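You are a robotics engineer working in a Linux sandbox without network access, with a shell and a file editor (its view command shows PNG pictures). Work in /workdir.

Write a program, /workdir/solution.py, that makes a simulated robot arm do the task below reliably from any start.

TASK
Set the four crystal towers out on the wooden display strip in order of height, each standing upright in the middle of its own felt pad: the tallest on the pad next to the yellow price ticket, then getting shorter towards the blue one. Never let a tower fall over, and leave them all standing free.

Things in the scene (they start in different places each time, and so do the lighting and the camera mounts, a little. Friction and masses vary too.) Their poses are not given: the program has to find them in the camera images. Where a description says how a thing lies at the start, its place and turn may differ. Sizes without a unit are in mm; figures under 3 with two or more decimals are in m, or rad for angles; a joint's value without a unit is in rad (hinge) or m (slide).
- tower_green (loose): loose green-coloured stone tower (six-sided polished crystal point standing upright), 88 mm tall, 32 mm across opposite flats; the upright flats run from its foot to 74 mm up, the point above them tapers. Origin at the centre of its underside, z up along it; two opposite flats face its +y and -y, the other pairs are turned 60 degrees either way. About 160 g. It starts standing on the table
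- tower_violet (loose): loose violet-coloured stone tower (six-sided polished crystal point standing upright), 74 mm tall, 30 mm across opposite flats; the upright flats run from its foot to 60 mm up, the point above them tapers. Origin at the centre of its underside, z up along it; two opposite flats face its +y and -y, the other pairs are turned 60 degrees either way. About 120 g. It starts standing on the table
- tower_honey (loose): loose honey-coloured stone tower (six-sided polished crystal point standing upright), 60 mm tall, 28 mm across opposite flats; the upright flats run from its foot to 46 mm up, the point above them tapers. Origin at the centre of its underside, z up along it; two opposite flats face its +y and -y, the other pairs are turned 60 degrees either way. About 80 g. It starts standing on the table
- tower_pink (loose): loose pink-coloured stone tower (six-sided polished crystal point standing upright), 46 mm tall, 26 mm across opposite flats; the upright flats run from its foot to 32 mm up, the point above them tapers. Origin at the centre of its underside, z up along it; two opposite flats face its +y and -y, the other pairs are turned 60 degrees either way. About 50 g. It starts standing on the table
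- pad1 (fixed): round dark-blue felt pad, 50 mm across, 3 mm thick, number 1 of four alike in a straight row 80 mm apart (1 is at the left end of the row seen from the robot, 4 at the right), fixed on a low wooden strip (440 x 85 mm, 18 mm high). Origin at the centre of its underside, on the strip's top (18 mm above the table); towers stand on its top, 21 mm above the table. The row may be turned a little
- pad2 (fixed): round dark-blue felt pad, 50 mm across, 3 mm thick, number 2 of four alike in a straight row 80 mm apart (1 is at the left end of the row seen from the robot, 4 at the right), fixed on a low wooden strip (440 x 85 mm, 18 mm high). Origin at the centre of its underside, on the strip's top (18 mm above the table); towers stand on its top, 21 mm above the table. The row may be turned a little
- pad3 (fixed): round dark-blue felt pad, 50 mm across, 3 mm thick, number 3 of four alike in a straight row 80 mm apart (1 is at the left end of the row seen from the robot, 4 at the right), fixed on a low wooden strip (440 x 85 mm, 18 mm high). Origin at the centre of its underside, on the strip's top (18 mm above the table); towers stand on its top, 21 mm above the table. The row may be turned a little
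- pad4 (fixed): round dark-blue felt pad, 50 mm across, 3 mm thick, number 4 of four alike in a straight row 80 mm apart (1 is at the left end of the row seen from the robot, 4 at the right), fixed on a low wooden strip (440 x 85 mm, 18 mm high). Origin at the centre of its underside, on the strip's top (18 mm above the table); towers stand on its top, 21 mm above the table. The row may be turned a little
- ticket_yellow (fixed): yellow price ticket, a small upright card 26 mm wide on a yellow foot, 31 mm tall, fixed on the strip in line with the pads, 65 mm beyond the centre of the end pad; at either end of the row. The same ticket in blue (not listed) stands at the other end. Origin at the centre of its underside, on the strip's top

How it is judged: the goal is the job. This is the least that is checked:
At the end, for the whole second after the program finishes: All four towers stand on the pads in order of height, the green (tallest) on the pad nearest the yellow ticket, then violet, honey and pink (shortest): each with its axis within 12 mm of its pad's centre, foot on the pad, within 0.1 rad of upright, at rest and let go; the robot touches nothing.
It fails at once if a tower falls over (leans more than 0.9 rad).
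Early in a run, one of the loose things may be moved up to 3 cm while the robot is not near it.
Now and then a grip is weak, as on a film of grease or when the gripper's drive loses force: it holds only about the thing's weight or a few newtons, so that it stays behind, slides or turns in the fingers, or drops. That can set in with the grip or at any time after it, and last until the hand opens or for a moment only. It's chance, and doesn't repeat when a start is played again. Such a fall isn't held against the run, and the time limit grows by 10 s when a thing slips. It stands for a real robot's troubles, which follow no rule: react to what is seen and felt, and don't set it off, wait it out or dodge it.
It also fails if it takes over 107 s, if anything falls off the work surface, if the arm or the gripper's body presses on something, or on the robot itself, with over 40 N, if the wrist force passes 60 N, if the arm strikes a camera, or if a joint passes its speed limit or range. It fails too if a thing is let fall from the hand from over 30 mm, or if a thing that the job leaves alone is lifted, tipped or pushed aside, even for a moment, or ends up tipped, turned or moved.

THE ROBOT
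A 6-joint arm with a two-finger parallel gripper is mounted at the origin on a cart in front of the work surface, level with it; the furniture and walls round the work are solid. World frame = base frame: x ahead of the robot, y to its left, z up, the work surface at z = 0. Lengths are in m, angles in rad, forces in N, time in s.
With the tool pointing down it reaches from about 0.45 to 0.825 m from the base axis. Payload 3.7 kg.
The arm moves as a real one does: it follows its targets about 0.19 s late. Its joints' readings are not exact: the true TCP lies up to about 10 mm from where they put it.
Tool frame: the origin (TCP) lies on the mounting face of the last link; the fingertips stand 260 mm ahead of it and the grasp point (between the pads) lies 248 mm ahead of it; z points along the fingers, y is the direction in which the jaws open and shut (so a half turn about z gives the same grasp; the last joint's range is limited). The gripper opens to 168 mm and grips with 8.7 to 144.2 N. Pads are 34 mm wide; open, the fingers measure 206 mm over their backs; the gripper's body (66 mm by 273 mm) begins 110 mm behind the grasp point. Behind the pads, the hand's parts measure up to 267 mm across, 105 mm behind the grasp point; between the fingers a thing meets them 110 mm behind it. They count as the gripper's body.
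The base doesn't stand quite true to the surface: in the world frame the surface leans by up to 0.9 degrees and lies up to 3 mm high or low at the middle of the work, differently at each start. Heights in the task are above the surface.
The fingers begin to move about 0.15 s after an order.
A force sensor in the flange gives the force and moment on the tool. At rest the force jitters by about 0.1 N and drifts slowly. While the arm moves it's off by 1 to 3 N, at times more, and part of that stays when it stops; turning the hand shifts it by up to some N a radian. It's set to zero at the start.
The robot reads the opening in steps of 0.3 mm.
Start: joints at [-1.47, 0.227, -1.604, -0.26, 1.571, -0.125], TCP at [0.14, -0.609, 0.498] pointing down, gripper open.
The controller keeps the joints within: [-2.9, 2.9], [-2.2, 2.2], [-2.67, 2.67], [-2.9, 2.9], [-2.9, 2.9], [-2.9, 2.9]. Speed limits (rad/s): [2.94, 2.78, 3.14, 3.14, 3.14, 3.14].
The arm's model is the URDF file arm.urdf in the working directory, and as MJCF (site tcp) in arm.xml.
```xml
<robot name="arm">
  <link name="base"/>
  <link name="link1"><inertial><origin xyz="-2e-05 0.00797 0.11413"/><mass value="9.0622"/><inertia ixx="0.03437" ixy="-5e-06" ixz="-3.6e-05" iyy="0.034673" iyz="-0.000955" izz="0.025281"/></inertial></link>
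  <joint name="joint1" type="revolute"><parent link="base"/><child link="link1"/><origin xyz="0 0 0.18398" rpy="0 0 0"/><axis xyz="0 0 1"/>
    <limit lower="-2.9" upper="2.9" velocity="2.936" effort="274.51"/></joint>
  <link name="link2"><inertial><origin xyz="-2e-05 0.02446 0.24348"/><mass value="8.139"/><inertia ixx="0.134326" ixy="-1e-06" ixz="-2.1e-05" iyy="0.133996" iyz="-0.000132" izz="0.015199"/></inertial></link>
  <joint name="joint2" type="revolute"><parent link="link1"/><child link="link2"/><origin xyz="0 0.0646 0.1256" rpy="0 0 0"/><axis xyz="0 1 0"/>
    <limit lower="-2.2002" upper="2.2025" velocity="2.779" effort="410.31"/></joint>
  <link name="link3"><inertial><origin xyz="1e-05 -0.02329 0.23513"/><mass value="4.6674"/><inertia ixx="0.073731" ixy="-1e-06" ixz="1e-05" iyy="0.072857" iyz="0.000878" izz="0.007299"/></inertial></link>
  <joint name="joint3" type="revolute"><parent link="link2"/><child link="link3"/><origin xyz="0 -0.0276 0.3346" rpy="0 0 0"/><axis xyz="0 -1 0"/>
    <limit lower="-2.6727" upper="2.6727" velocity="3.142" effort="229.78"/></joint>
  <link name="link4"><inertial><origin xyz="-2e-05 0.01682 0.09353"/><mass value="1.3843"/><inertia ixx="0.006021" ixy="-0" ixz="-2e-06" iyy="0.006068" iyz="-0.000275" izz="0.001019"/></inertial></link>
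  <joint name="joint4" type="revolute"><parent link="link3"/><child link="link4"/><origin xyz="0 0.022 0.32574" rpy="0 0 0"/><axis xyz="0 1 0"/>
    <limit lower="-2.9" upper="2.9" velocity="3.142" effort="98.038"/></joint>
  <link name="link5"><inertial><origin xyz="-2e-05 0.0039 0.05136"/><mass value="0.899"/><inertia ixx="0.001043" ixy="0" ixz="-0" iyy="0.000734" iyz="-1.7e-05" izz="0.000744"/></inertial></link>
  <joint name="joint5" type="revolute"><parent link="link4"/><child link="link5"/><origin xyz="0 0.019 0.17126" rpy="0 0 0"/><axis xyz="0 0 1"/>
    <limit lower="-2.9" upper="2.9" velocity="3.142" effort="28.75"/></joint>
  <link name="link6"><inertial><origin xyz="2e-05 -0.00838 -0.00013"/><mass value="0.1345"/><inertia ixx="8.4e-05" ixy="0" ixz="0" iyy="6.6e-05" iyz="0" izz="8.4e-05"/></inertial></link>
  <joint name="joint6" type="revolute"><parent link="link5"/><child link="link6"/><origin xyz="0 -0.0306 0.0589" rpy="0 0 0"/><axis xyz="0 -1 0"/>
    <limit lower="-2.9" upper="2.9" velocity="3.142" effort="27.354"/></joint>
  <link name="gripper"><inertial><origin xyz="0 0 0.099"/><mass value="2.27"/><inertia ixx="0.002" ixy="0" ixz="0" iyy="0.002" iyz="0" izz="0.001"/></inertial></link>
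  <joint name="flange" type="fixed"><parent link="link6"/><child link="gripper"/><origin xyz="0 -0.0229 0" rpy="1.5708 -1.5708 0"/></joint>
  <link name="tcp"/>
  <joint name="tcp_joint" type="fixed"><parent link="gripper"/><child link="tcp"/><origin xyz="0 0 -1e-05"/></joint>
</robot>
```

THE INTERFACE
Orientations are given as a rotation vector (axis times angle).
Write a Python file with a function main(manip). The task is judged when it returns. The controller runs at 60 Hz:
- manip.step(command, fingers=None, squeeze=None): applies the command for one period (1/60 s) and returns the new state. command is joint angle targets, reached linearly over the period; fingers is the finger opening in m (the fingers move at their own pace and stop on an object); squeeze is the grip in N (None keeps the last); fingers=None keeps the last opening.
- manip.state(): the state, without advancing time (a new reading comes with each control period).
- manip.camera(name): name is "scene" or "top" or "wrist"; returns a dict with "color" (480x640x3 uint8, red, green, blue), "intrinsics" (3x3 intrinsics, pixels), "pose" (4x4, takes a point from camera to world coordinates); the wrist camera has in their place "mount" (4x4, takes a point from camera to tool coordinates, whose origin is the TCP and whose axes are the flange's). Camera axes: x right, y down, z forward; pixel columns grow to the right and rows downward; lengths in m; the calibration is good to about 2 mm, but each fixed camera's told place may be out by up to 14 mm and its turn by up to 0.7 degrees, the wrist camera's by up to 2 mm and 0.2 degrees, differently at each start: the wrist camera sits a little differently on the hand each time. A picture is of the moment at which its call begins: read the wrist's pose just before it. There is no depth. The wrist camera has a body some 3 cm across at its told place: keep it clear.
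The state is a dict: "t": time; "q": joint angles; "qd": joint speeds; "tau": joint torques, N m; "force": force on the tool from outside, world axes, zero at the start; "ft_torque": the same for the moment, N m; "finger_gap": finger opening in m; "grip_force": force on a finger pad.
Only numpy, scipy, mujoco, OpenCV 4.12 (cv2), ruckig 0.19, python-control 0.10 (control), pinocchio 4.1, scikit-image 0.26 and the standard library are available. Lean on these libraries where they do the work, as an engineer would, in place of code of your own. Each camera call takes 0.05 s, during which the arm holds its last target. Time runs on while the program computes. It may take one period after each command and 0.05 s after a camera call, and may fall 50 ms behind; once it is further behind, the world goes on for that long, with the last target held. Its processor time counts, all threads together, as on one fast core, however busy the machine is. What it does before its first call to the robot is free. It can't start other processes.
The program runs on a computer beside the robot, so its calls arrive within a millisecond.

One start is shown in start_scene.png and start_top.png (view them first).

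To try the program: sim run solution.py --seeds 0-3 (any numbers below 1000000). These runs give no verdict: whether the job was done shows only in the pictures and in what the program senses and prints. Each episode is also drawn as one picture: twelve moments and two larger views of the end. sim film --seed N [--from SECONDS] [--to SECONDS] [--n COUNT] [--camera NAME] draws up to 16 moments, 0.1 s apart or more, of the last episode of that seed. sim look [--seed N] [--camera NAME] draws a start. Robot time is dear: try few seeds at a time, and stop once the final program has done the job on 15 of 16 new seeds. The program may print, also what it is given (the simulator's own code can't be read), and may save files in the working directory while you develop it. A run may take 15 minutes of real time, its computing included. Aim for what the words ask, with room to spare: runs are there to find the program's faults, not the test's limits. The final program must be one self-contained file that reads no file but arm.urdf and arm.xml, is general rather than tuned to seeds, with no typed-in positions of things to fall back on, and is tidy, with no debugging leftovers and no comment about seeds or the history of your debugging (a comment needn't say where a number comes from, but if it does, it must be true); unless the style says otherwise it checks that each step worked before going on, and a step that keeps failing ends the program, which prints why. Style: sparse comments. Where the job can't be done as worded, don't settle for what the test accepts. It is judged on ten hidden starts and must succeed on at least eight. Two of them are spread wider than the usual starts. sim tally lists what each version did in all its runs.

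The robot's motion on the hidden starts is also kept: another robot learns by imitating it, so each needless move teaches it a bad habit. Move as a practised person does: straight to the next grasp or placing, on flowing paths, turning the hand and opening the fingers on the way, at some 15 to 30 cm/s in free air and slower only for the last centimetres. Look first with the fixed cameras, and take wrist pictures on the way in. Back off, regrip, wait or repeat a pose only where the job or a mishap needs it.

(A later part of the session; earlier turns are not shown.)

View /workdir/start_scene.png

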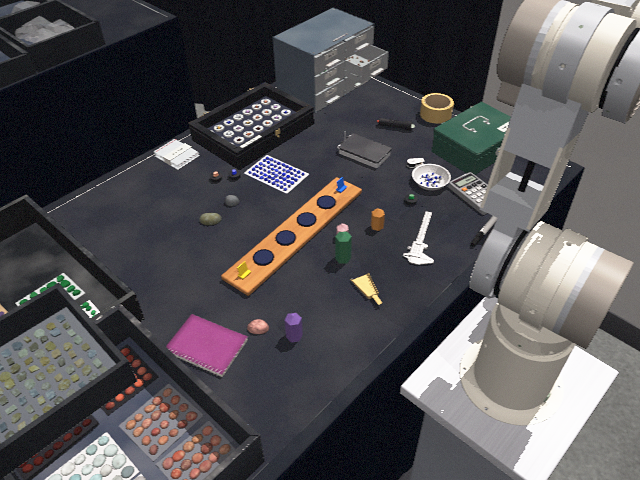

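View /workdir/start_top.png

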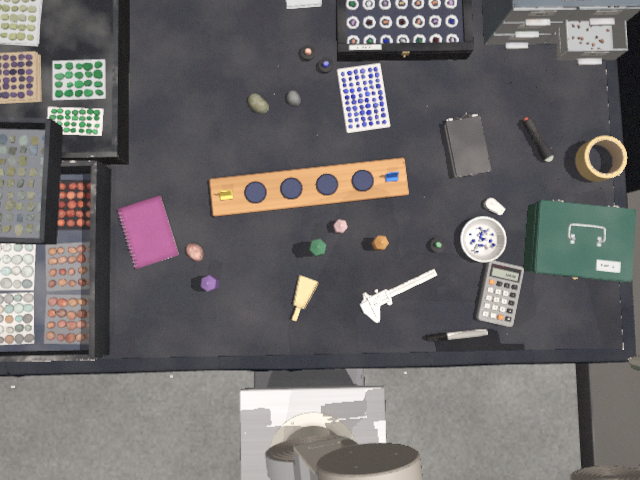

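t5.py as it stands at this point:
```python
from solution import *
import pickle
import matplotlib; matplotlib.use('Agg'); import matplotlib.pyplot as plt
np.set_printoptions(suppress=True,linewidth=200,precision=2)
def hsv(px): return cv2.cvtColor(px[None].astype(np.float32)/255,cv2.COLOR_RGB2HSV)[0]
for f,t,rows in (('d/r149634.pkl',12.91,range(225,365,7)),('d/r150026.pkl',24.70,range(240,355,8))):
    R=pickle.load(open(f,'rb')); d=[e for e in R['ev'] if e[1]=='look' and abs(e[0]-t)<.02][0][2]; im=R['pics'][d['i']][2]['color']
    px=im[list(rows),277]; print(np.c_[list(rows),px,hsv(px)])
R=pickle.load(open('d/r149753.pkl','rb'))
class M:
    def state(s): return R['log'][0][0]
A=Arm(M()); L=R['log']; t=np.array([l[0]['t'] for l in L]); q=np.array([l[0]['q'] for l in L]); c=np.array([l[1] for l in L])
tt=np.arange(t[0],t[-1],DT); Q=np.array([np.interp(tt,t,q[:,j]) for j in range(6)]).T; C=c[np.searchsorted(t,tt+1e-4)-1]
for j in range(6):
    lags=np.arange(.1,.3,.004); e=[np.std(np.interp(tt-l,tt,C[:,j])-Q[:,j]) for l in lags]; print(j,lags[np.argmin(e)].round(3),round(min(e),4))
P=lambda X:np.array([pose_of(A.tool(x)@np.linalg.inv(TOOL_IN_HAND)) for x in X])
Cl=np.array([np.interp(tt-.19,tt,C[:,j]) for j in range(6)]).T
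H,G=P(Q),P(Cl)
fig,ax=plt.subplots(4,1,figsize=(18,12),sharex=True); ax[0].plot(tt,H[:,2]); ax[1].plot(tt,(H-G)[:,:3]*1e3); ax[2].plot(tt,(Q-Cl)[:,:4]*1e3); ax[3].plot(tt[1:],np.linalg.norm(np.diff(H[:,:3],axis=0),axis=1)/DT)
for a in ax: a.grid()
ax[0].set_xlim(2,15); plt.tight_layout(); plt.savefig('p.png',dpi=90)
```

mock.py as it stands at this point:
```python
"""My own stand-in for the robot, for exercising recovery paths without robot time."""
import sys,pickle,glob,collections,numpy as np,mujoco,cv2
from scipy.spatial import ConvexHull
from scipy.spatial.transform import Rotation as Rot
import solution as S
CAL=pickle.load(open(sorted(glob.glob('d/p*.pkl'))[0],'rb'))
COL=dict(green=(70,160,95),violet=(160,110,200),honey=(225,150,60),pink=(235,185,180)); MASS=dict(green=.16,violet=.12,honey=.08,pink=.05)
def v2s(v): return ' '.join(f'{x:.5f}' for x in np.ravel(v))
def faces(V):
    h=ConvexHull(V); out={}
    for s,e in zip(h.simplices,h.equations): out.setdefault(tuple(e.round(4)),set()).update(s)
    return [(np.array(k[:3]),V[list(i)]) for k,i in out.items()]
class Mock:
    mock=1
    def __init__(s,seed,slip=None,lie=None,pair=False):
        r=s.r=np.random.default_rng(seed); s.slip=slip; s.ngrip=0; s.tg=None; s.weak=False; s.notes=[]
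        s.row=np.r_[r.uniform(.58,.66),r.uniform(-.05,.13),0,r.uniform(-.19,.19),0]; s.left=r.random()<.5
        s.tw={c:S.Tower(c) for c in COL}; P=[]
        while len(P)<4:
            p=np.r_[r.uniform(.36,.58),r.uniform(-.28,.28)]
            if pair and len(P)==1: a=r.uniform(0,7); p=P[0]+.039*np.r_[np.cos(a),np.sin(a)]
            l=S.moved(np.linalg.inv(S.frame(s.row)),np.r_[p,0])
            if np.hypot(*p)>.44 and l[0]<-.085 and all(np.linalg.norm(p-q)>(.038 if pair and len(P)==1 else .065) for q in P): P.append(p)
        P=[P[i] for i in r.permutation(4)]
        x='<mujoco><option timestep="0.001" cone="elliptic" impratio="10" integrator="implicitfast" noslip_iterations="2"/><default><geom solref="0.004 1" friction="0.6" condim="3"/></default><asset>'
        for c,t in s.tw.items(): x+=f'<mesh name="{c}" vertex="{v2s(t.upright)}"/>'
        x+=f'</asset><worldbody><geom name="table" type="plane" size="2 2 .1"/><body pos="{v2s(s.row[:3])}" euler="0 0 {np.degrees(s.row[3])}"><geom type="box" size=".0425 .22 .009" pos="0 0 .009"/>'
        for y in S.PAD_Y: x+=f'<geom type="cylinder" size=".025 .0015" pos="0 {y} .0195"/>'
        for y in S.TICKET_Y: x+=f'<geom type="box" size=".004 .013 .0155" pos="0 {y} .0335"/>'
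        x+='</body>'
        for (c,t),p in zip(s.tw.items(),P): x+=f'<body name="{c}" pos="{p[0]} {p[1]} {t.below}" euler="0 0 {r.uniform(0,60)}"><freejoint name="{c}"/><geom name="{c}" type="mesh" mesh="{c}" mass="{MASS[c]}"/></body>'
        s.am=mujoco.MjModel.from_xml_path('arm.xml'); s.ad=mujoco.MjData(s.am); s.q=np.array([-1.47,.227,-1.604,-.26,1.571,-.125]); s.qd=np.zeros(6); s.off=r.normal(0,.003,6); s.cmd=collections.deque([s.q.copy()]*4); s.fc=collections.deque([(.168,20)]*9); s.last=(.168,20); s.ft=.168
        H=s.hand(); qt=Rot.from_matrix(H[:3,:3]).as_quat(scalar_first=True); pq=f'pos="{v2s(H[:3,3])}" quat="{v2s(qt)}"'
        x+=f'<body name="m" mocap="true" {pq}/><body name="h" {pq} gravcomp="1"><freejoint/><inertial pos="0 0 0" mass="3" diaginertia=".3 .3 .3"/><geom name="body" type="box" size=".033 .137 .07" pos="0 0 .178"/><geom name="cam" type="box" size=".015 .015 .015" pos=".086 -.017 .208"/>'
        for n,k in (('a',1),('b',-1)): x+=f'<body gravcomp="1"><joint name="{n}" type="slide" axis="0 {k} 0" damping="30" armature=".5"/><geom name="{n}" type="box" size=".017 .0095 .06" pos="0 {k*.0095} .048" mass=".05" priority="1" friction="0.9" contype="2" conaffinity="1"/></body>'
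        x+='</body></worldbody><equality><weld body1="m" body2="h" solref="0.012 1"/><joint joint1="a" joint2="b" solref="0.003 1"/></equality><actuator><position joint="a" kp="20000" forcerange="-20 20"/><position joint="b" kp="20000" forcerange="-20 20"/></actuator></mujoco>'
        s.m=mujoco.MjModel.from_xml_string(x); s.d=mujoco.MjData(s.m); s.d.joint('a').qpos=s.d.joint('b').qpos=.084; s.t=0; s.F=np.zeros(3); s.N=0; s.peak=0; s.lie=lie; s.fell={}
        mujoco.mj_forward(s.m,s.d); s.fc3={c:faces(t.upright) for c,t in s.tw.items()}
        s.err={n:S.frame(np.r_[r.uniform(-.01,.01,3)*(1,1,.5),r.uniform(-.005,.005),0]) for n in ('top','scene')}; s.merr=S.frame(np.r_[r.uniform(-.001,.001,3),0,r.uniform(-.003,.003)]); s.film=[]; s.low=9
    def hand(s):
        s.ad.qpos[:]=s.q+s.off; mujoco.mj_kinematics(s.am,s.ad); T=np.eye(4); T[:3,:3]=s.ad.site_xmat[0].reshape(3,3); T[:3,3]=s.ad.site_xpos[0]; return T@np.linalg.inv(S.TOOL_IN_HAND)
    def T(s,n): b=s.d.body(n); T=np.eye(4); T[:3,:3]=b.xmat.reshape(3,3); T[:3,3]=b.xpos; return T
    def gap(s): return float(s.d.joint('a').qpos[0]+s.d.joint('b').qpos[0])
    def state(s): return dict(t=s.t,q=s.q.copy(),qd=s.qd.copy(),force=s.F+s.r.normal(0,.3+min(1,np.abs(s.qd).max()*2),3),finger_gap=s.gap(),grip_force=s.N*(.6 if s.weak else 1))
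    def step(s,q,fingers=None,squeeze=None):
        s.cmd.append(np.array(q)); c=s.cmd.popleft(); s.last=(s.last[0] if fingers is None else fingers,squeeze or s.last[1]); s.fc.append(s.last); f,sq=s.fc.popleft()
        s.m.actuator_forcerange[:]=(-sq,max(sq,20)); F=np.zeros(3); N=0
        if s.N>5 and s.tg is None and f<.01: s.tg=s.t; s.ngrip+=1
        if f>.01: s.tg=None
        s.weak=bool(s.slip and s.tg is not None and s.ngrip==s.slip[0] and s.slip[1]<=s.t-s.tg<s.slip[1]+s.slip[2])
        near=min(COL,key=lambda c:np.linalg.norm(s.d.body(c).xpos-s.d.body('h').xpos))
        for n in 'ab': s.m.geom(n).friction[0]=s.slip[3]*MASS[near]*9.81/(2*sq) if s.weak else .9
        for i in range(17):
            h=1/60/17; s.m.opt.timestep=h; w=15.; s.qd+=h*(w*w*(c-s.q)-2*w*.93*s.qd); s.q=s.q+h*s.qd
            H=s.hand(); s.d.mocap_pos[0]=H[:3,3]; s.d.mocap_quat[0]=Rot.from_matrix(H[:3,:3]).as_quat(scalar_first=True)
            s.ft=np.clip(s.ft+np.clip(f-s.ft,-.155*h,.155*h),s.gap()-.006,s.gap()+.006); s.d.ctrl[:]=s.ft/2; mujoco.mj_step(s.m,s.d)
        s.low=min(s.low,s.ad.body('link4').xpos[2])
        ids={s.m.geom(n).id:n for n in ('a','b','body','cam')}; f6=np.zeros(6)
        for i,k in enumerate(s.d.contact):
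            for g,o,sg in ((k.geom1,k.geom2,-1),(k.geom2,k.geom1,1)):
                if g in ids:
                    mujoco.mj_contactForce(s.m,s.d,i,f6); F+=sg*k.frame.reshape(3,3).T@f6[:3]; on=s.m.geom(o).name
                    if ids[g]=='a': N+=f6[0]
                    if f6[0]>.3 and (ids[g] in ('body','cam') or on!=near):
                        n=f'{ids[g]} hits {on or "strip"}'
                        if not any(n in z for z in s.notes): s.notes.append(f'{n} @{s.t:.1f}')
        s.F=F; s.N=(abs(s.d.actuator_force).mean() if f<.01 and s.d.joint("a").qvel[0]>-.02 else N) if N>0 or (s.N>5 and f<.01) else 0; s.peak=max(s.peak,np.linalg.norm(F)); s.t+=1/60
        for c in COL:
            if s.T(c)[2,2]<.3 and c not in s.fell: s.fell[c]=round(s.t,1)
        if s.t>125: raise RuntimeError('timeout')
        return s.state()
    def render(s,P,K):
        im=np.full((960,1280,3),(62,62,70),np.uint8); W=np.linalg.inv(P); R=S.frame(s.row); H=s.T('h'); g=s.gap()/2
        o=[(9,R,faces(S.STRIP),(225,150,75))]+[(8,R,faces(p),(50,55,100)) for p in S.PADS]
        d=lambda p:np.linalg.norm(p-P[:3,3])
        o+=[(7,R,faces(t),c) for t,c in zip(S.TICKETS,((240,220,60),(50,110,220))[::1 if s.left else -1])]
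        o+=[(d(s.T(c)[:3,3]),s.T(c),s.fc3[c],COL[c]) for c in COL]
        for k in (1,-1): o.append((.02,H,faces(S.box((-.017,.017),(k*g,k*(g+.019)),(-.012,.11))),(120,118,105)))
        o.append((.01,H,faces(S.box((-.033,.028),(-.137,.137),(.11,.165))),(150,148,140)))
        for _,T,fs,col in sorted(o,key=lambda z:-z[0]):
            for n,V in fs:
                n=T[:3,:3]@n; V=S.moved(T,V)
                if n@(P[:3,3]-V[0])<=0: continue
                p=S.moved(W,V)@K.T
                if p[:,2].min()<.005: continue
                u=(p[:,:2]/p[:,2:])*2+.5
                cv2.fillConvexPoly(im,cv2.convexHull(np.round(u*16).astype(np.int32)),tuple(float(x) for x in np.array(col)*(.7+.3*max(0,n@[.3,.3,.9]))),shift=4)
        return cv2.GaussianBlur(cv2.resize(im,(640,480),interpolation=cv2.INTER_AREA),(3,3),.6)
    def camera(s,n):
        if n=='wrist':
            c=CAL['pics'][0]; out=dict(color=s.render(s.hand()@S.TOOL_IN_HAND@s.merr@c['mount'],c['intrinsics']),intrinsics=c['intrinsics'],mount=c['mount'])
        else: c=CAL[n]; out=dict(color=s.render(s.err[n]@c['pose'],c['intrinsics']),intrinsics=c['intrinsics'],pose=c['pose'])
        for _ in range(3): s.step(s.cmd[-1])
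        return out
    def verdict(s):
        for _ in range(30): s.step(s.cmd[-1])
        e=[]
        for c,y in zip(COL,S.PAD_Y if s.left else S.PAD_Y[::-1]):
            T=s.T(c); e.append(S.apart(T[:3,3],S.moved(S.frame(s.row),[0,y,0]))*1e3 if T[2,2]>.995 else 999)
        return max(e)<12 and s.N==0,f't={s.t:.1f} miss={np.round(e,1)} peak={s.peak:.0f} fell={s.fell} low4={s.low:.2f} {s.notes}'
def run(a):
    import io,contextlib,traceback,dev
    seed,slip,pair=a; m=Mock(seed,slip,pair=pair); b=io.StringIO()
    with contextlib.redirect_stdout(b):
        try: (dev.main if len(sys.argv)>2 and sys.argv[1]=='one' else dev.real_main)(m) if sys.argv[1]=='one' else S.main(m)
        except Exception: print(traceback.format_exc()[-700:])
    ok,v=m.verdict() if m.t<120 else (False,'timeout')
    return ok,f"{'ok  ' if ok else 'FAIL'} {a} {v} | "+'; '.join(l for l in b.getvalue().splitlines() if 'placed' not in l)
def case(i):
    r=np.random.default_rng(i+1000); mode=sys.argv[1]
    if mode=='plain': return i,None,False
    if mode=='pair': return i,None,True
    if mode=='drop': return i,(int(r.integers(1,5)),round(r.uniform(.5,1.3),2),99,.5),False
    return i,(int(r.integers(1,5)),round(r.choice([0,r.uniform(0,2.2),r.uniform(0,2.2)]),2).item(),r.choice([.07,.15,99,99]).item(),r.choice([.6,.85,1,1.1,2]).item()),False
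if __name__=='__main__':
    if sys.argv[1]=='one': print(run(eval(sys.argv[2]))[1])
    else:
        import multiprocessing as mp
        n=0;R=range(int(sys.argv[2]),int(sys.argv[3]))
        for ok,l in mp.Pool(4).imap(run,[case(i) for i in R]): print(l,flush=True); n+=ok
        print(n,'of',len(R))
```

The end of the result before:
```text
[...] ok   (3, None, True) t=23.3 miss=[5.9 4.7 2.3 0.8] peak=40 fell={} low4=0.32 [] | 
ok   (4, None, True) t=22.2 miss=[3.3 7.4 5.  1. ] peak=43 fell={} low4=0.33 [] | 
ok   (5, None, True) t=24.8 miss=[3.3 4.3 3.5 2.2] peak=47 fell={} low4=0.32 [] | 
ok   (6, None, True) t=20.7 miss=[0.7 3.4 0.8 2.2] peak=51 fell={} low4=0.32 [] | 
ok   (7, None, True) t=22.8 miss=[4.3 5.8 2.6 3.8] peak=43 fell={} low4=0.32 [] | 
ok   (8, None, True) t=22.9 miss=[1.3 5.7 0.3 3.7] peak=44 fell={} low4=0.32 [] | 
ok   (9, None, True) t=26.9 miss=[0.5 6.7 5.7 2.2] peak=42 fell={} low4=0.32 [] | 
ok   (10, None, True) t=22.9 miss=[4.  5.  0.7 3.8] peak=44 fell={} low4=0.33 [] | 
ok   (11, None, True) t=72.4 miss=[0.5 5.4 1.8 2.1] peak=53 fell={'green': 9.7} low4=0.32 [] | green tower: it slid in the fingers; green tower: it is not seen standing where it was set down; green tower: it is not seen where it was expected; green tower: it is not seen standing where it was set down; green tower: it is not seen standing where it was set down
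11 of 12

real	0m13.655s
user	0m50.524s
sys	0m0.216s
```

```bash
cd /workdir; python - <<'E'
import pickle,numpy as np
np.set_printoptions(precision=1,suppress=True)
R=pickle.load(open('d/r149753.pkl','rb'))
print([(round(l[0]['t'],2),round(l[0]['grip_force'],1)) for l in R['log'] if 1<l[0]['grip_force']<19.5])
for t,n,d in R['ev']:
    if n!='look': print(round(t,2),n,d)
    elif d['held']: print('  ',round(t,2),d['grip']*1e3)
s=open('mock.py').read()
s=s.replace("def hand(s):\n        s.ad.qpos[:]=s.q+s.off;","def hand(s,lead=0):\n        s.ad.qpos[:]=s.q+s.off+lead*s.qd;").replace("H=s.hand(); s.d.mocap_pos","H=s.hand(.023); s.d.mocap_pos")
open('mock.py','w').write(s)
E
export OMP_NUM_THREADS=1 OPENBLAS_NUM_THREADS=1; python mock.py pair 0 12; python mock.py drop 0 16
```

```text
[(4.7, 16.7), (4.72, 15.3), (4.73, 14.6), (4.75, 14.3), (4.77, 14.2), (4.78, 14.1), (4.8, 14.1)]
0 reach green
4.12 grasp green
4.45 carry green
   4.9 [-0.4 -0.8 -4.5 -2.  -2.9]
   5.68 [-0.4 -0.9 -4.6 -6.3 -5.2]
5.68 set_down 
7.3 withdraw green
7.68 reach violet
9.22 grasp violet
9.55 carry violet
   10.0 [-1.2 -0.8 -3.  11.   7. ]
   10.68 [-1.3 -0.7 -3.  16.3  8.9]
10.68 set_down 
12.52 withdraw violet
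12.88 reach honey
14.13 grasp honey
14.47 carry honey
   14.9 [-1.1 -1.  -2.6  5.1 16.5]
   15.3 [-1.1 -1.  -2.6  6.6 15.9]
15.3 set_down 
16.97 withdraw honey
17.33 reach pink
19.28 grasp pink
19.62 carry pink
   20.07 [-1.7 -1.  -2.1  2.6 15.5]
   20.6 [-1.7 -1.  -2.2  3.2 17. ]
   21.13 [-1.7 -1.  -2.2  3.8 16.7]
21.13 set_down 
22.75 withdraw pink
ok   (0, None, True) t=24.1 miss=[0.3 0.4 0.5 0.6] peak=47 fell={} low4=0.32 [] | 
ok   (1, None, True) t=24.3 miss=[2.6 3.  0.7 0.4] peak=41 fell={} low4=0.33 [] | 
ok   (2, None, True) t=22.3 miss=[0.5 0.3 0.5 0.4] peak=44 fell={} low4=0.32 [] | 
ok   (3, None, True) t=23.3 miss=[0.2 0.5 0.5 0.5] peak=37 fell={} low4=0.32 [] | 
ok   (4, None, True) t=22.3 miss=[0.9 0.9 0.6 0.5] peak=40 fell={} low4=0.33 [] | 
ok   (5, None, True) t=24.8 miss=[0.2 0.5 0.3 0.2] peak=40 fell={} low4=0.32 [] | 
ok   (6, None, True) t=21.1 miss=[0.4 0.2 0.5 0.4] peak=40 fell={} low4=0.32 [] | 
ok   (7, None, True) t=23.4 miss=[0.4 0.4 0.3 0.4] peak=40 fell={} low4=0.32 [] | 
ok   (8, None, True) t=22.8 miss=[0.6 0.3 0.5 0.8] peak=40 fell={} low4=0.32 [] | 
ok   (9, None, True) t=22.8 miss=[0.8 0.6 0.5 0.6] peak=40 fell={} low4=0.32 [] | 
ok   (10, None, True) t=23.3 miss=[0.4 0.1 0.7 0.4] peak=38 fell={} low4=0.33 [] | 
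ok   (11, None, True) t=23.3 miss=[0.6 0.7 0.5 0.4] peak=37 fell={} low4=0.32 [] | 
12 of 12
ok   (0, (1, 0.98, 99, 0.5), False) t=52.9 miss=[0.7 0.7 0.7 0.9] peak=134 fell={'green': 6.3} low4=0.25 [] | green tower: the grip went weak; green tower: it slipped out of the fingers; green tower: it is not seen standing where it was set down
ok   (1, (4, 0.51, 99, 0.5), False) t=23.8 miss=[0.3 0.7 0.5 1. ] peak=40 fell={} low4=0.32 [] | pink tower: it slipped out of the fingers
FAIL (2, (3, 0.79, 99, 0.5), False) t=21.3 miss=[6.000e-01 3.000e-01 9.990e+02 2.728e+02] peak=4429 fell={'honey': 14.5} low4=0.32 ['a hits strip @19.6'] | honey tower: it slipped out of the fingers; honey tower: the fingers closed to 52 mm; honey tower: the fingers closed to 52 mm; honey tower: the fingers closed to 53 mm; honey tower: the fingers closed to 53 mm; honey tower: the fingers closed to 53 mm; stopped: the honey tower keeps going wrong
FAIL (3, (2, 0.71, 99, 0.5), False) t=16.6 miss=[3.000e-01 9.990e+02 3.216e+02 1.632e+02] peak=4551 fell={'violet': 8.6} low4=0.32 ['b hits strip @11.7'] | violet tower: the grip went weak; violet tower: the fingers closed to 54 mm; violet tower: the fingers closed to 54 mm; violet tower: the fingers closed to 54 mm; violet tower: the fingers closed to 54 mm; violet tower: the fingers closed to 54 mm; stopped: the violet tower keeps going wrong
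ok   (4, (3, 0.6, 99, 0.5), False) t=23.4 miss=[0.2 0.3 0.6 0.4] peak=40 fell={} low4=0.32 [] | honey tower: the grip went weak
ok   (5, (2, 1.24, 99, 0.5), False) t=27.2 miss=[0.4 0.6 0.5 0.8] peak=41 fell={} low4=0.32 [] | violet tower: the grip went weak
ok   (6, (3, 0.98, 99, 0.5), False) t=38.6 miss=[0.4 0.8 0.6 0.4] peak=43 fell={'honey': 16.3} low4=0.24 [] | honey tower: it slipped out of the fingers
ok   (7, (1, 1.15, 99, 0.5), False) t=25.5 miss=[0.5 0.9 0.6 0.3] peak=39 fell={} low4=0.32 [] | green tower: the grip went weak
ok   (8, (2, 1.15, 99, 0.5), False) t=52.3 miss=[0.3 0.6 0.2 0.4] peak=44 fell={'violet': 10.0} low4=0.25 [] | violet tower: the grip went weak; violet tower: it is not seen standing where it was set down
ok   (9, (3, 0.76, 99, 0.5), False) t=23.0 miss=[0.6 0.6 0.5 0.6] peak=38 fell={} low4=0.32 [] | honey tower: the grip went weak
ok   (10, (3, 0.93, 99, 0.5), False) t=39.3 miss=[0.4 0.4 0.7 0.1] peak=63 fell={'honey': 15.3} low4=0.32 [] | honey tower: it slipped out of the fingers
ok   (11, (2, 0.95, 99, 0.5), False) t=25.2 miss=[0.6 0.5 0.6 0.3] peak=49 fell={} low4=0.32 [] | violet tower: the grip went weak
ok   (12, (3, 1.12, 99, 0.5), False) t=26.9 miss=[0.2 0.3 0.6 0.7] peak=43 fell={} low4=0.32 [] | honey tower: the grip went weak; honey tower: it is not seen where it was expected
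ok   (13, (1, 0.56, 99, 0.5), False) t=26.6 miss=[0.4 0.7 0.5 0.4] peak=95 fell={} low4=0.32 [] | green tower: the grip went weak
FAIL (14, (3, 0.97, 99, 0.5), False) t=24.1 miss=[2.000e-01 4.000e-01 9.990e+02 1.104e+02] peak=4531 fell={'honey': 15.7} low4=0.32 ['b hits strip @18.3'] | honey tower: the grip went weak; honey tower: the fingers closed to 53 mm; honey tower: the fingers closed to 52 mm; honey tower: the fingers closed to 52 mm; honey tower: the fingers closed to 52 mm; honey tower: the fingers closed to 52 mm; stopped: the honey tower keeps going wrong
FAIL (15, (3, 0.99, 99, 0.5), False) t=20.3 miss=[5.000e-01 3.000e-01 9.990e+02 1.273e+02] peak=41 fell={} low4=0.33 [] | honey tower: the grip went weak; stopped: the honey tower is lost
12 of 16
```

```bash
cd /workdir; export OMP_NUM_THREADS=1 OPENBLAS_NUM_THREADS=1; python mock.py one "(3, (2, 0.71, 99, 0.5), False)" >/dev/null; python an.py d/mock.pkl 8 13 | cut -c1-200; cp m.png m0.png;  python mock.py one "(14, (3, 0.97, 99, 0.5), False)" >/dev/null; python an.py d/mock.pkl 15 19.5| cut -c1-200; cp m.png m1.png; python mock.py one "(15, (3, 0.99, 99, 0.5), False)" >/dev/null; python an.py d/mock.pkl 13 19.5| cut -c1-200; cp m.png m2.png;python mock.py one "(0, (1, 0.98, 99, 0.5), False)" >/dev/null; python an.py d/mock.pkl 5 36| cut -c1-200; cp m.png m3.png; python -c "
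import cv2,numpy as np
cv2.imwrite('m.png',np.vstack([cv2.imread(f'm{i}.png')[:300 if i<3 else 1200] for i in range(4)]))"
```

View /workdir/m.png

```text
8.22 recover violet
   8.93 cpu42 seen g    hand[ 500.4 -153.3  133.9 -436.6] row[586.6  -8.5   3.2 117.8] violet[ 501.8 -152.1   42.2 -436.1    2.7] 
8.93 locate violet
9.80 stand_up violet
9.80 reach violet
   10.25 cpu41 seen v    hand[ 502.4 -149.1  187.9 -365.3] row[586.4  -8.7   3.3 117.2] violet[ 515.4  -86.5   19.3 1115.7 1583.8] 
   10.78 cpu41 seen vp   hand[ 508.7 -118.7  133.9  353.2] row[587.   -9.4   3.  117.1] violet[ 516.   -87.2   19.6 1114.4 1582.6] 
   11.25 cpu42 seen vp   hand[ 514.7  -91.4   75.2 1005.1] row[587.9  -9.6   3.3 117.6] violet[ 516.8  -87.2   19.3 1113.1 1574.9] 
   11.57 cpu38 seen vp   hand[ 516.1  -87.1   42.8 1112.3] row[588.1  -9.5   3.3 117.7] violet[ 517.   -87.    19.2 1113.4 1571.4] 
11.68 grasp violet
12.38 recover violet
   12.47 cpu32 seen vp   hand[ 516.7  -86.8   20.2 1113.4] row[588.1  -9.4   3.1 117.9] violet[ 517.1  -86.8   19.5 1113.9 1570. ] 
12.47 stand_up violet
12.47 reach violet
12.62 grasp violet
   15.27 cpu51 seen h    hand[ 547.5 -186.6  129.5  159. ] row[646.2  16.4  -1.2  75. ] honey[ 547.3 -186.2  129.4  164.7    4. ] grip[-0.1  0.4 -0.1  5.7  4.1]
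15.37 recover honey
   16.08 cpu39 seen g    hand[ 567.8 -134.4  147.3  159. ] row[646.1  16.3  -1.2  75.1] honey[ 568.4 -132.    28.7  164.8    3.4] 
16.08 locate honey
16.85 stand_up honey
16.85 reach honey
   17.38 cpu49 seen h    hand[ 568.9 -123.5  168.7  303.8] row[646.   16.5  -0.9  75.1] honey[ 577.9  -66.8   14.1 1021.7 1566.7] 
   17.85 cpu41 seen h    hand[570.3 -87.3  74.3 913.1] row[644.9  16.7  -1.8  75.5] honey[ 577.   -66.4   13.9 1024.7 1565.7] 
   18.13 cpu43 seen h    hand[ 569.8  -80.8   37.9 1019.9] row[644.7  16.6  -1.8  75.6] honey[ 576.8  -66.4   13.7 1025.9 1563.7] 
18.23 grasp honey
18.93 recover honey
   19.02 cpu34 seen h    hand[ 568.9  -80.4   15.7 1025.9] row[644.7  16.5  -1.8  75.3] honey[ 576.8  -66.6   13.6 1024.8 1560.5] 
19.02 stand_up honey
19.02 reach honey
   19.12 cpu44 seen h    hand[ 568.9  -80.4   15.7 1025.9] row[644.7  16.5  -1.8  75.2] honey[ 576.8  -66.6   13.6 1024.5 1558.4] 
   19.22 cpu46 seen h    hand[ 568.9  -80.4   15.8 1025.9] row[644.7  16.5  -1.8  75.5] honey[ 576.8  -66.6   13.7 1024.2 1556.8] 
13.02 carry honey
   13.43 cpu49 seen h    hand[534.1 194.   48.1 400. ] row[636.4  97.    1.4 -64.9] honey[534.3 193.4  47.4 404.8  -1.2] grip[-0.  -0.6 -0.7  4.9 -1.2]
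   13.87 cpu54 seen h    hand[565.6 152.  128.  400. ] row[636.8  97.7   1.4 -65.2] honey[565.6 151.6 127.7 405.7  -0.8] grip[-0.1 -0.4 -0.4  5.8 -0.9]
14.03 recover honey
   14.75 cpu41 seen v    hand[607.1  94.3 151.8 400. ] row[637.3  97.9   1.6 -64.9] honey[609.2  92.2  52.5 406.1  -0.2] 
14.75 locate honey
   5.07 cpu55 seen gp   hand[ 538.1  121.5  102.9 -618.2] row[ 631.3   -5.1   -0.8 -171.6] green[ 537.2  120.5  103.3 -619.7    4.2] grip[-0.2 -1.3  0.4 -1.5  4.3]
5.22 recover green
   5.48 cpu63 seen gp   hand[ 606.8  116.8  103.3 -877.8] row[ 630.9   -5.5   -0.8 -172.1] green[ 604.3  114.2   78.8 -879.9   28.9] grip[  0.4  -3.6 -24.5  -2.1  29.9]
5.48 carry green
5.60 recover green
   6.20 cpu45 seen p    hand[ 604.7  116.9  103.4 -869.7] row[ 630.9   -5.5   -0.7 -172.3] green[ 602.1  114.3   47.4 -871.7   29. ] 
6.20 locate green
7.17 locate violet
8.22 stand_up green
8.22 reach green
   8.62 cpu50 seen gv   hand[ 538.9  220.9  184.7 -830.4] row[ 632.3   -5.5   -0.7 -172.5] green[  540.6   133.2    16.1  -203.8 -1579.9] 
   9.18 cpu42 seen gv   hand[ 541.   146.9  104.  -297.4] row[ 631.8   -4.9   -0.2 -171.8] green[  540.2   133.8    15.9  -204.9 -1581.7] 
   9.42 cpu47 seen gv   hand[ 541.2  135.1   52.  -209. ] row[ 631.5   -4.6   -0.4 -171.4] green[  539.8   134.1    15.8  -205.3 -1583.2] 
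9.52 grasp green
9.82 set_down green
11.25 let_go green
   12.15 cpu46 seen gp   hand[  500.8    50.7    68.9 -1155.7] row[ 629.8   -4.6   -0.9 -169.4] green[  498.7    73.6    21.6 -1162.2 -1588.2] 
14.63 grasp green
   17.80 cpu37 seen v    hand[  499.7    74.1    92.7 -1162.1] row[ 629.8   -4.6   -0.9 -169.4] green[  495.5    81.     92.8 -1162.1    -5.6] grip[  -5.7   -1.1   -5.7    0.  -802.8]
17.80 set_down green
20.02 let_go green
20.23 withdraw green
   20.62 cpu53 seen p    hand[  499.7    74.     56.3 -1162.2] row[ 629.8   -4.6   -0.9 -169.4] green[  495.5    81.     45.9 -1162.2     0. ] 
   20.78 cpu56 seen v    hand[  499.9    74.     82.6 -1162.2] row[ 629.8   -4.6   -0.9 -169.4] green[  495.5    81.     45.9 -1162.2     0. ] 
   21.02 cpu53 seen vh   hand[  499.9    74.    122.1 -1162.2] row[ 629.8   -4.6   -0.9 -169.4] green[  495.5    81.     45.9 -1162.2     0. ] 
21.02 recover green
   21.15 cpu42 seen vh   hand[  499.7    74.1   131.8 -1162.2] row[ 629.8   -4.6   -0.9 -169.4] green[  495.5    81.     45.9 -1162.2     0. ] 
21.15 locate green
22.80 stand_up green
22.80 reach green
   23.32 cpu43 seen gp   hand[  503.6    64.4   129.3 -1144.7] row[ 630.2   -5.2   -1.1 -169.9] green[  507.7    45.3    16.3  2016.5 -1563.9] 
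   23.50 cpu34 seen gp   hand[  508.8    49.8    62.3 -1129.4] row[ 629.8   -4.6   -1.  -169.4] green[  507.2    45.7    16.4  2016.1 -1554.5] 
23.60 grasp green
23.90 set_down green
24.82 let_go green
   25.68 cpu37 seen gp   hand[  498.3    48.8    67.7 -1172.5] row[ 629.8   -4.6   -1.2 -168.6] green[  504.8    26.4    25.5 -1214.9  1396.2] 
28.00 grasp green
   30.90 cpu39 seen p    hand[  505.7    26.8    96.6 -1214.9] row[ 629.3   -4.9    1.6 -168.7] green[  507.5    19.     95.2 -1214.9     7.2] grip[  5.7  -1.1  -5.7   0.  610.8]
30.90 set_down green
32.15 let_go green
32.37 withdraw green
   32.75 cpu47 seen p    hand[  505.8    26.8    71.8 -1214.9] row[ 628.9   -4.6    2.2 -168.2] green[ 512.2    5.7   60.8 -544.5   -0. ] 
   32.92 cpu44 seen gp   hand[  506.1    26.9    97.4 -1214.9] row[ 628.9   -4.7    2.2 -168.4] green[ 502.7   16.8   53.6 -582.7   -0. ] 
32.92 reach green
   33.67 cpu39 seen gp   hand[ 504.6   23.2  147.  -984.3] row[ 629.7   -5.7    0.7 -169.6] green[ 503.6   16.1   52.5 -581.5   -0. ] 
   34.03 cpu57 seen gp   hand[ 504.1   19.2  142.6 -698.3] row[ 630.5   -5.4   -0.8 -170.7] green[ 504.8   15.3   51.5 -585.    -0. ] 
   34.40 cpu48 seen gp   hand[ 505.4   16.5   84.7 -585.9] row[ 630.4   -4.7   -1.3 -170.9] green[ 504.9   15.6   50.2 -591.3   -0. ] 
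34.55 grasp green
34.85 carry green
   35.27 cpu47 seen gp   hand[ 505.7   16.5   64.1 -591.4] row[ 630.3   -4.5   -1.3 -170.5] green[ 505.    15.6   63.8 -586.7    7.3] grip[-0.1 -1.2 -0.3  4.7  7.3]
   35.75 cpu51 seen gp   hand[ 555.8   49.6  104.  -728.3] row[ 630.6   -5.3   -1.1 -171.5] green[ 554.8   48.6  103.9 -717.3    6.3] grip[-0.1 -1.4 -0.1 11.   7.3]
```

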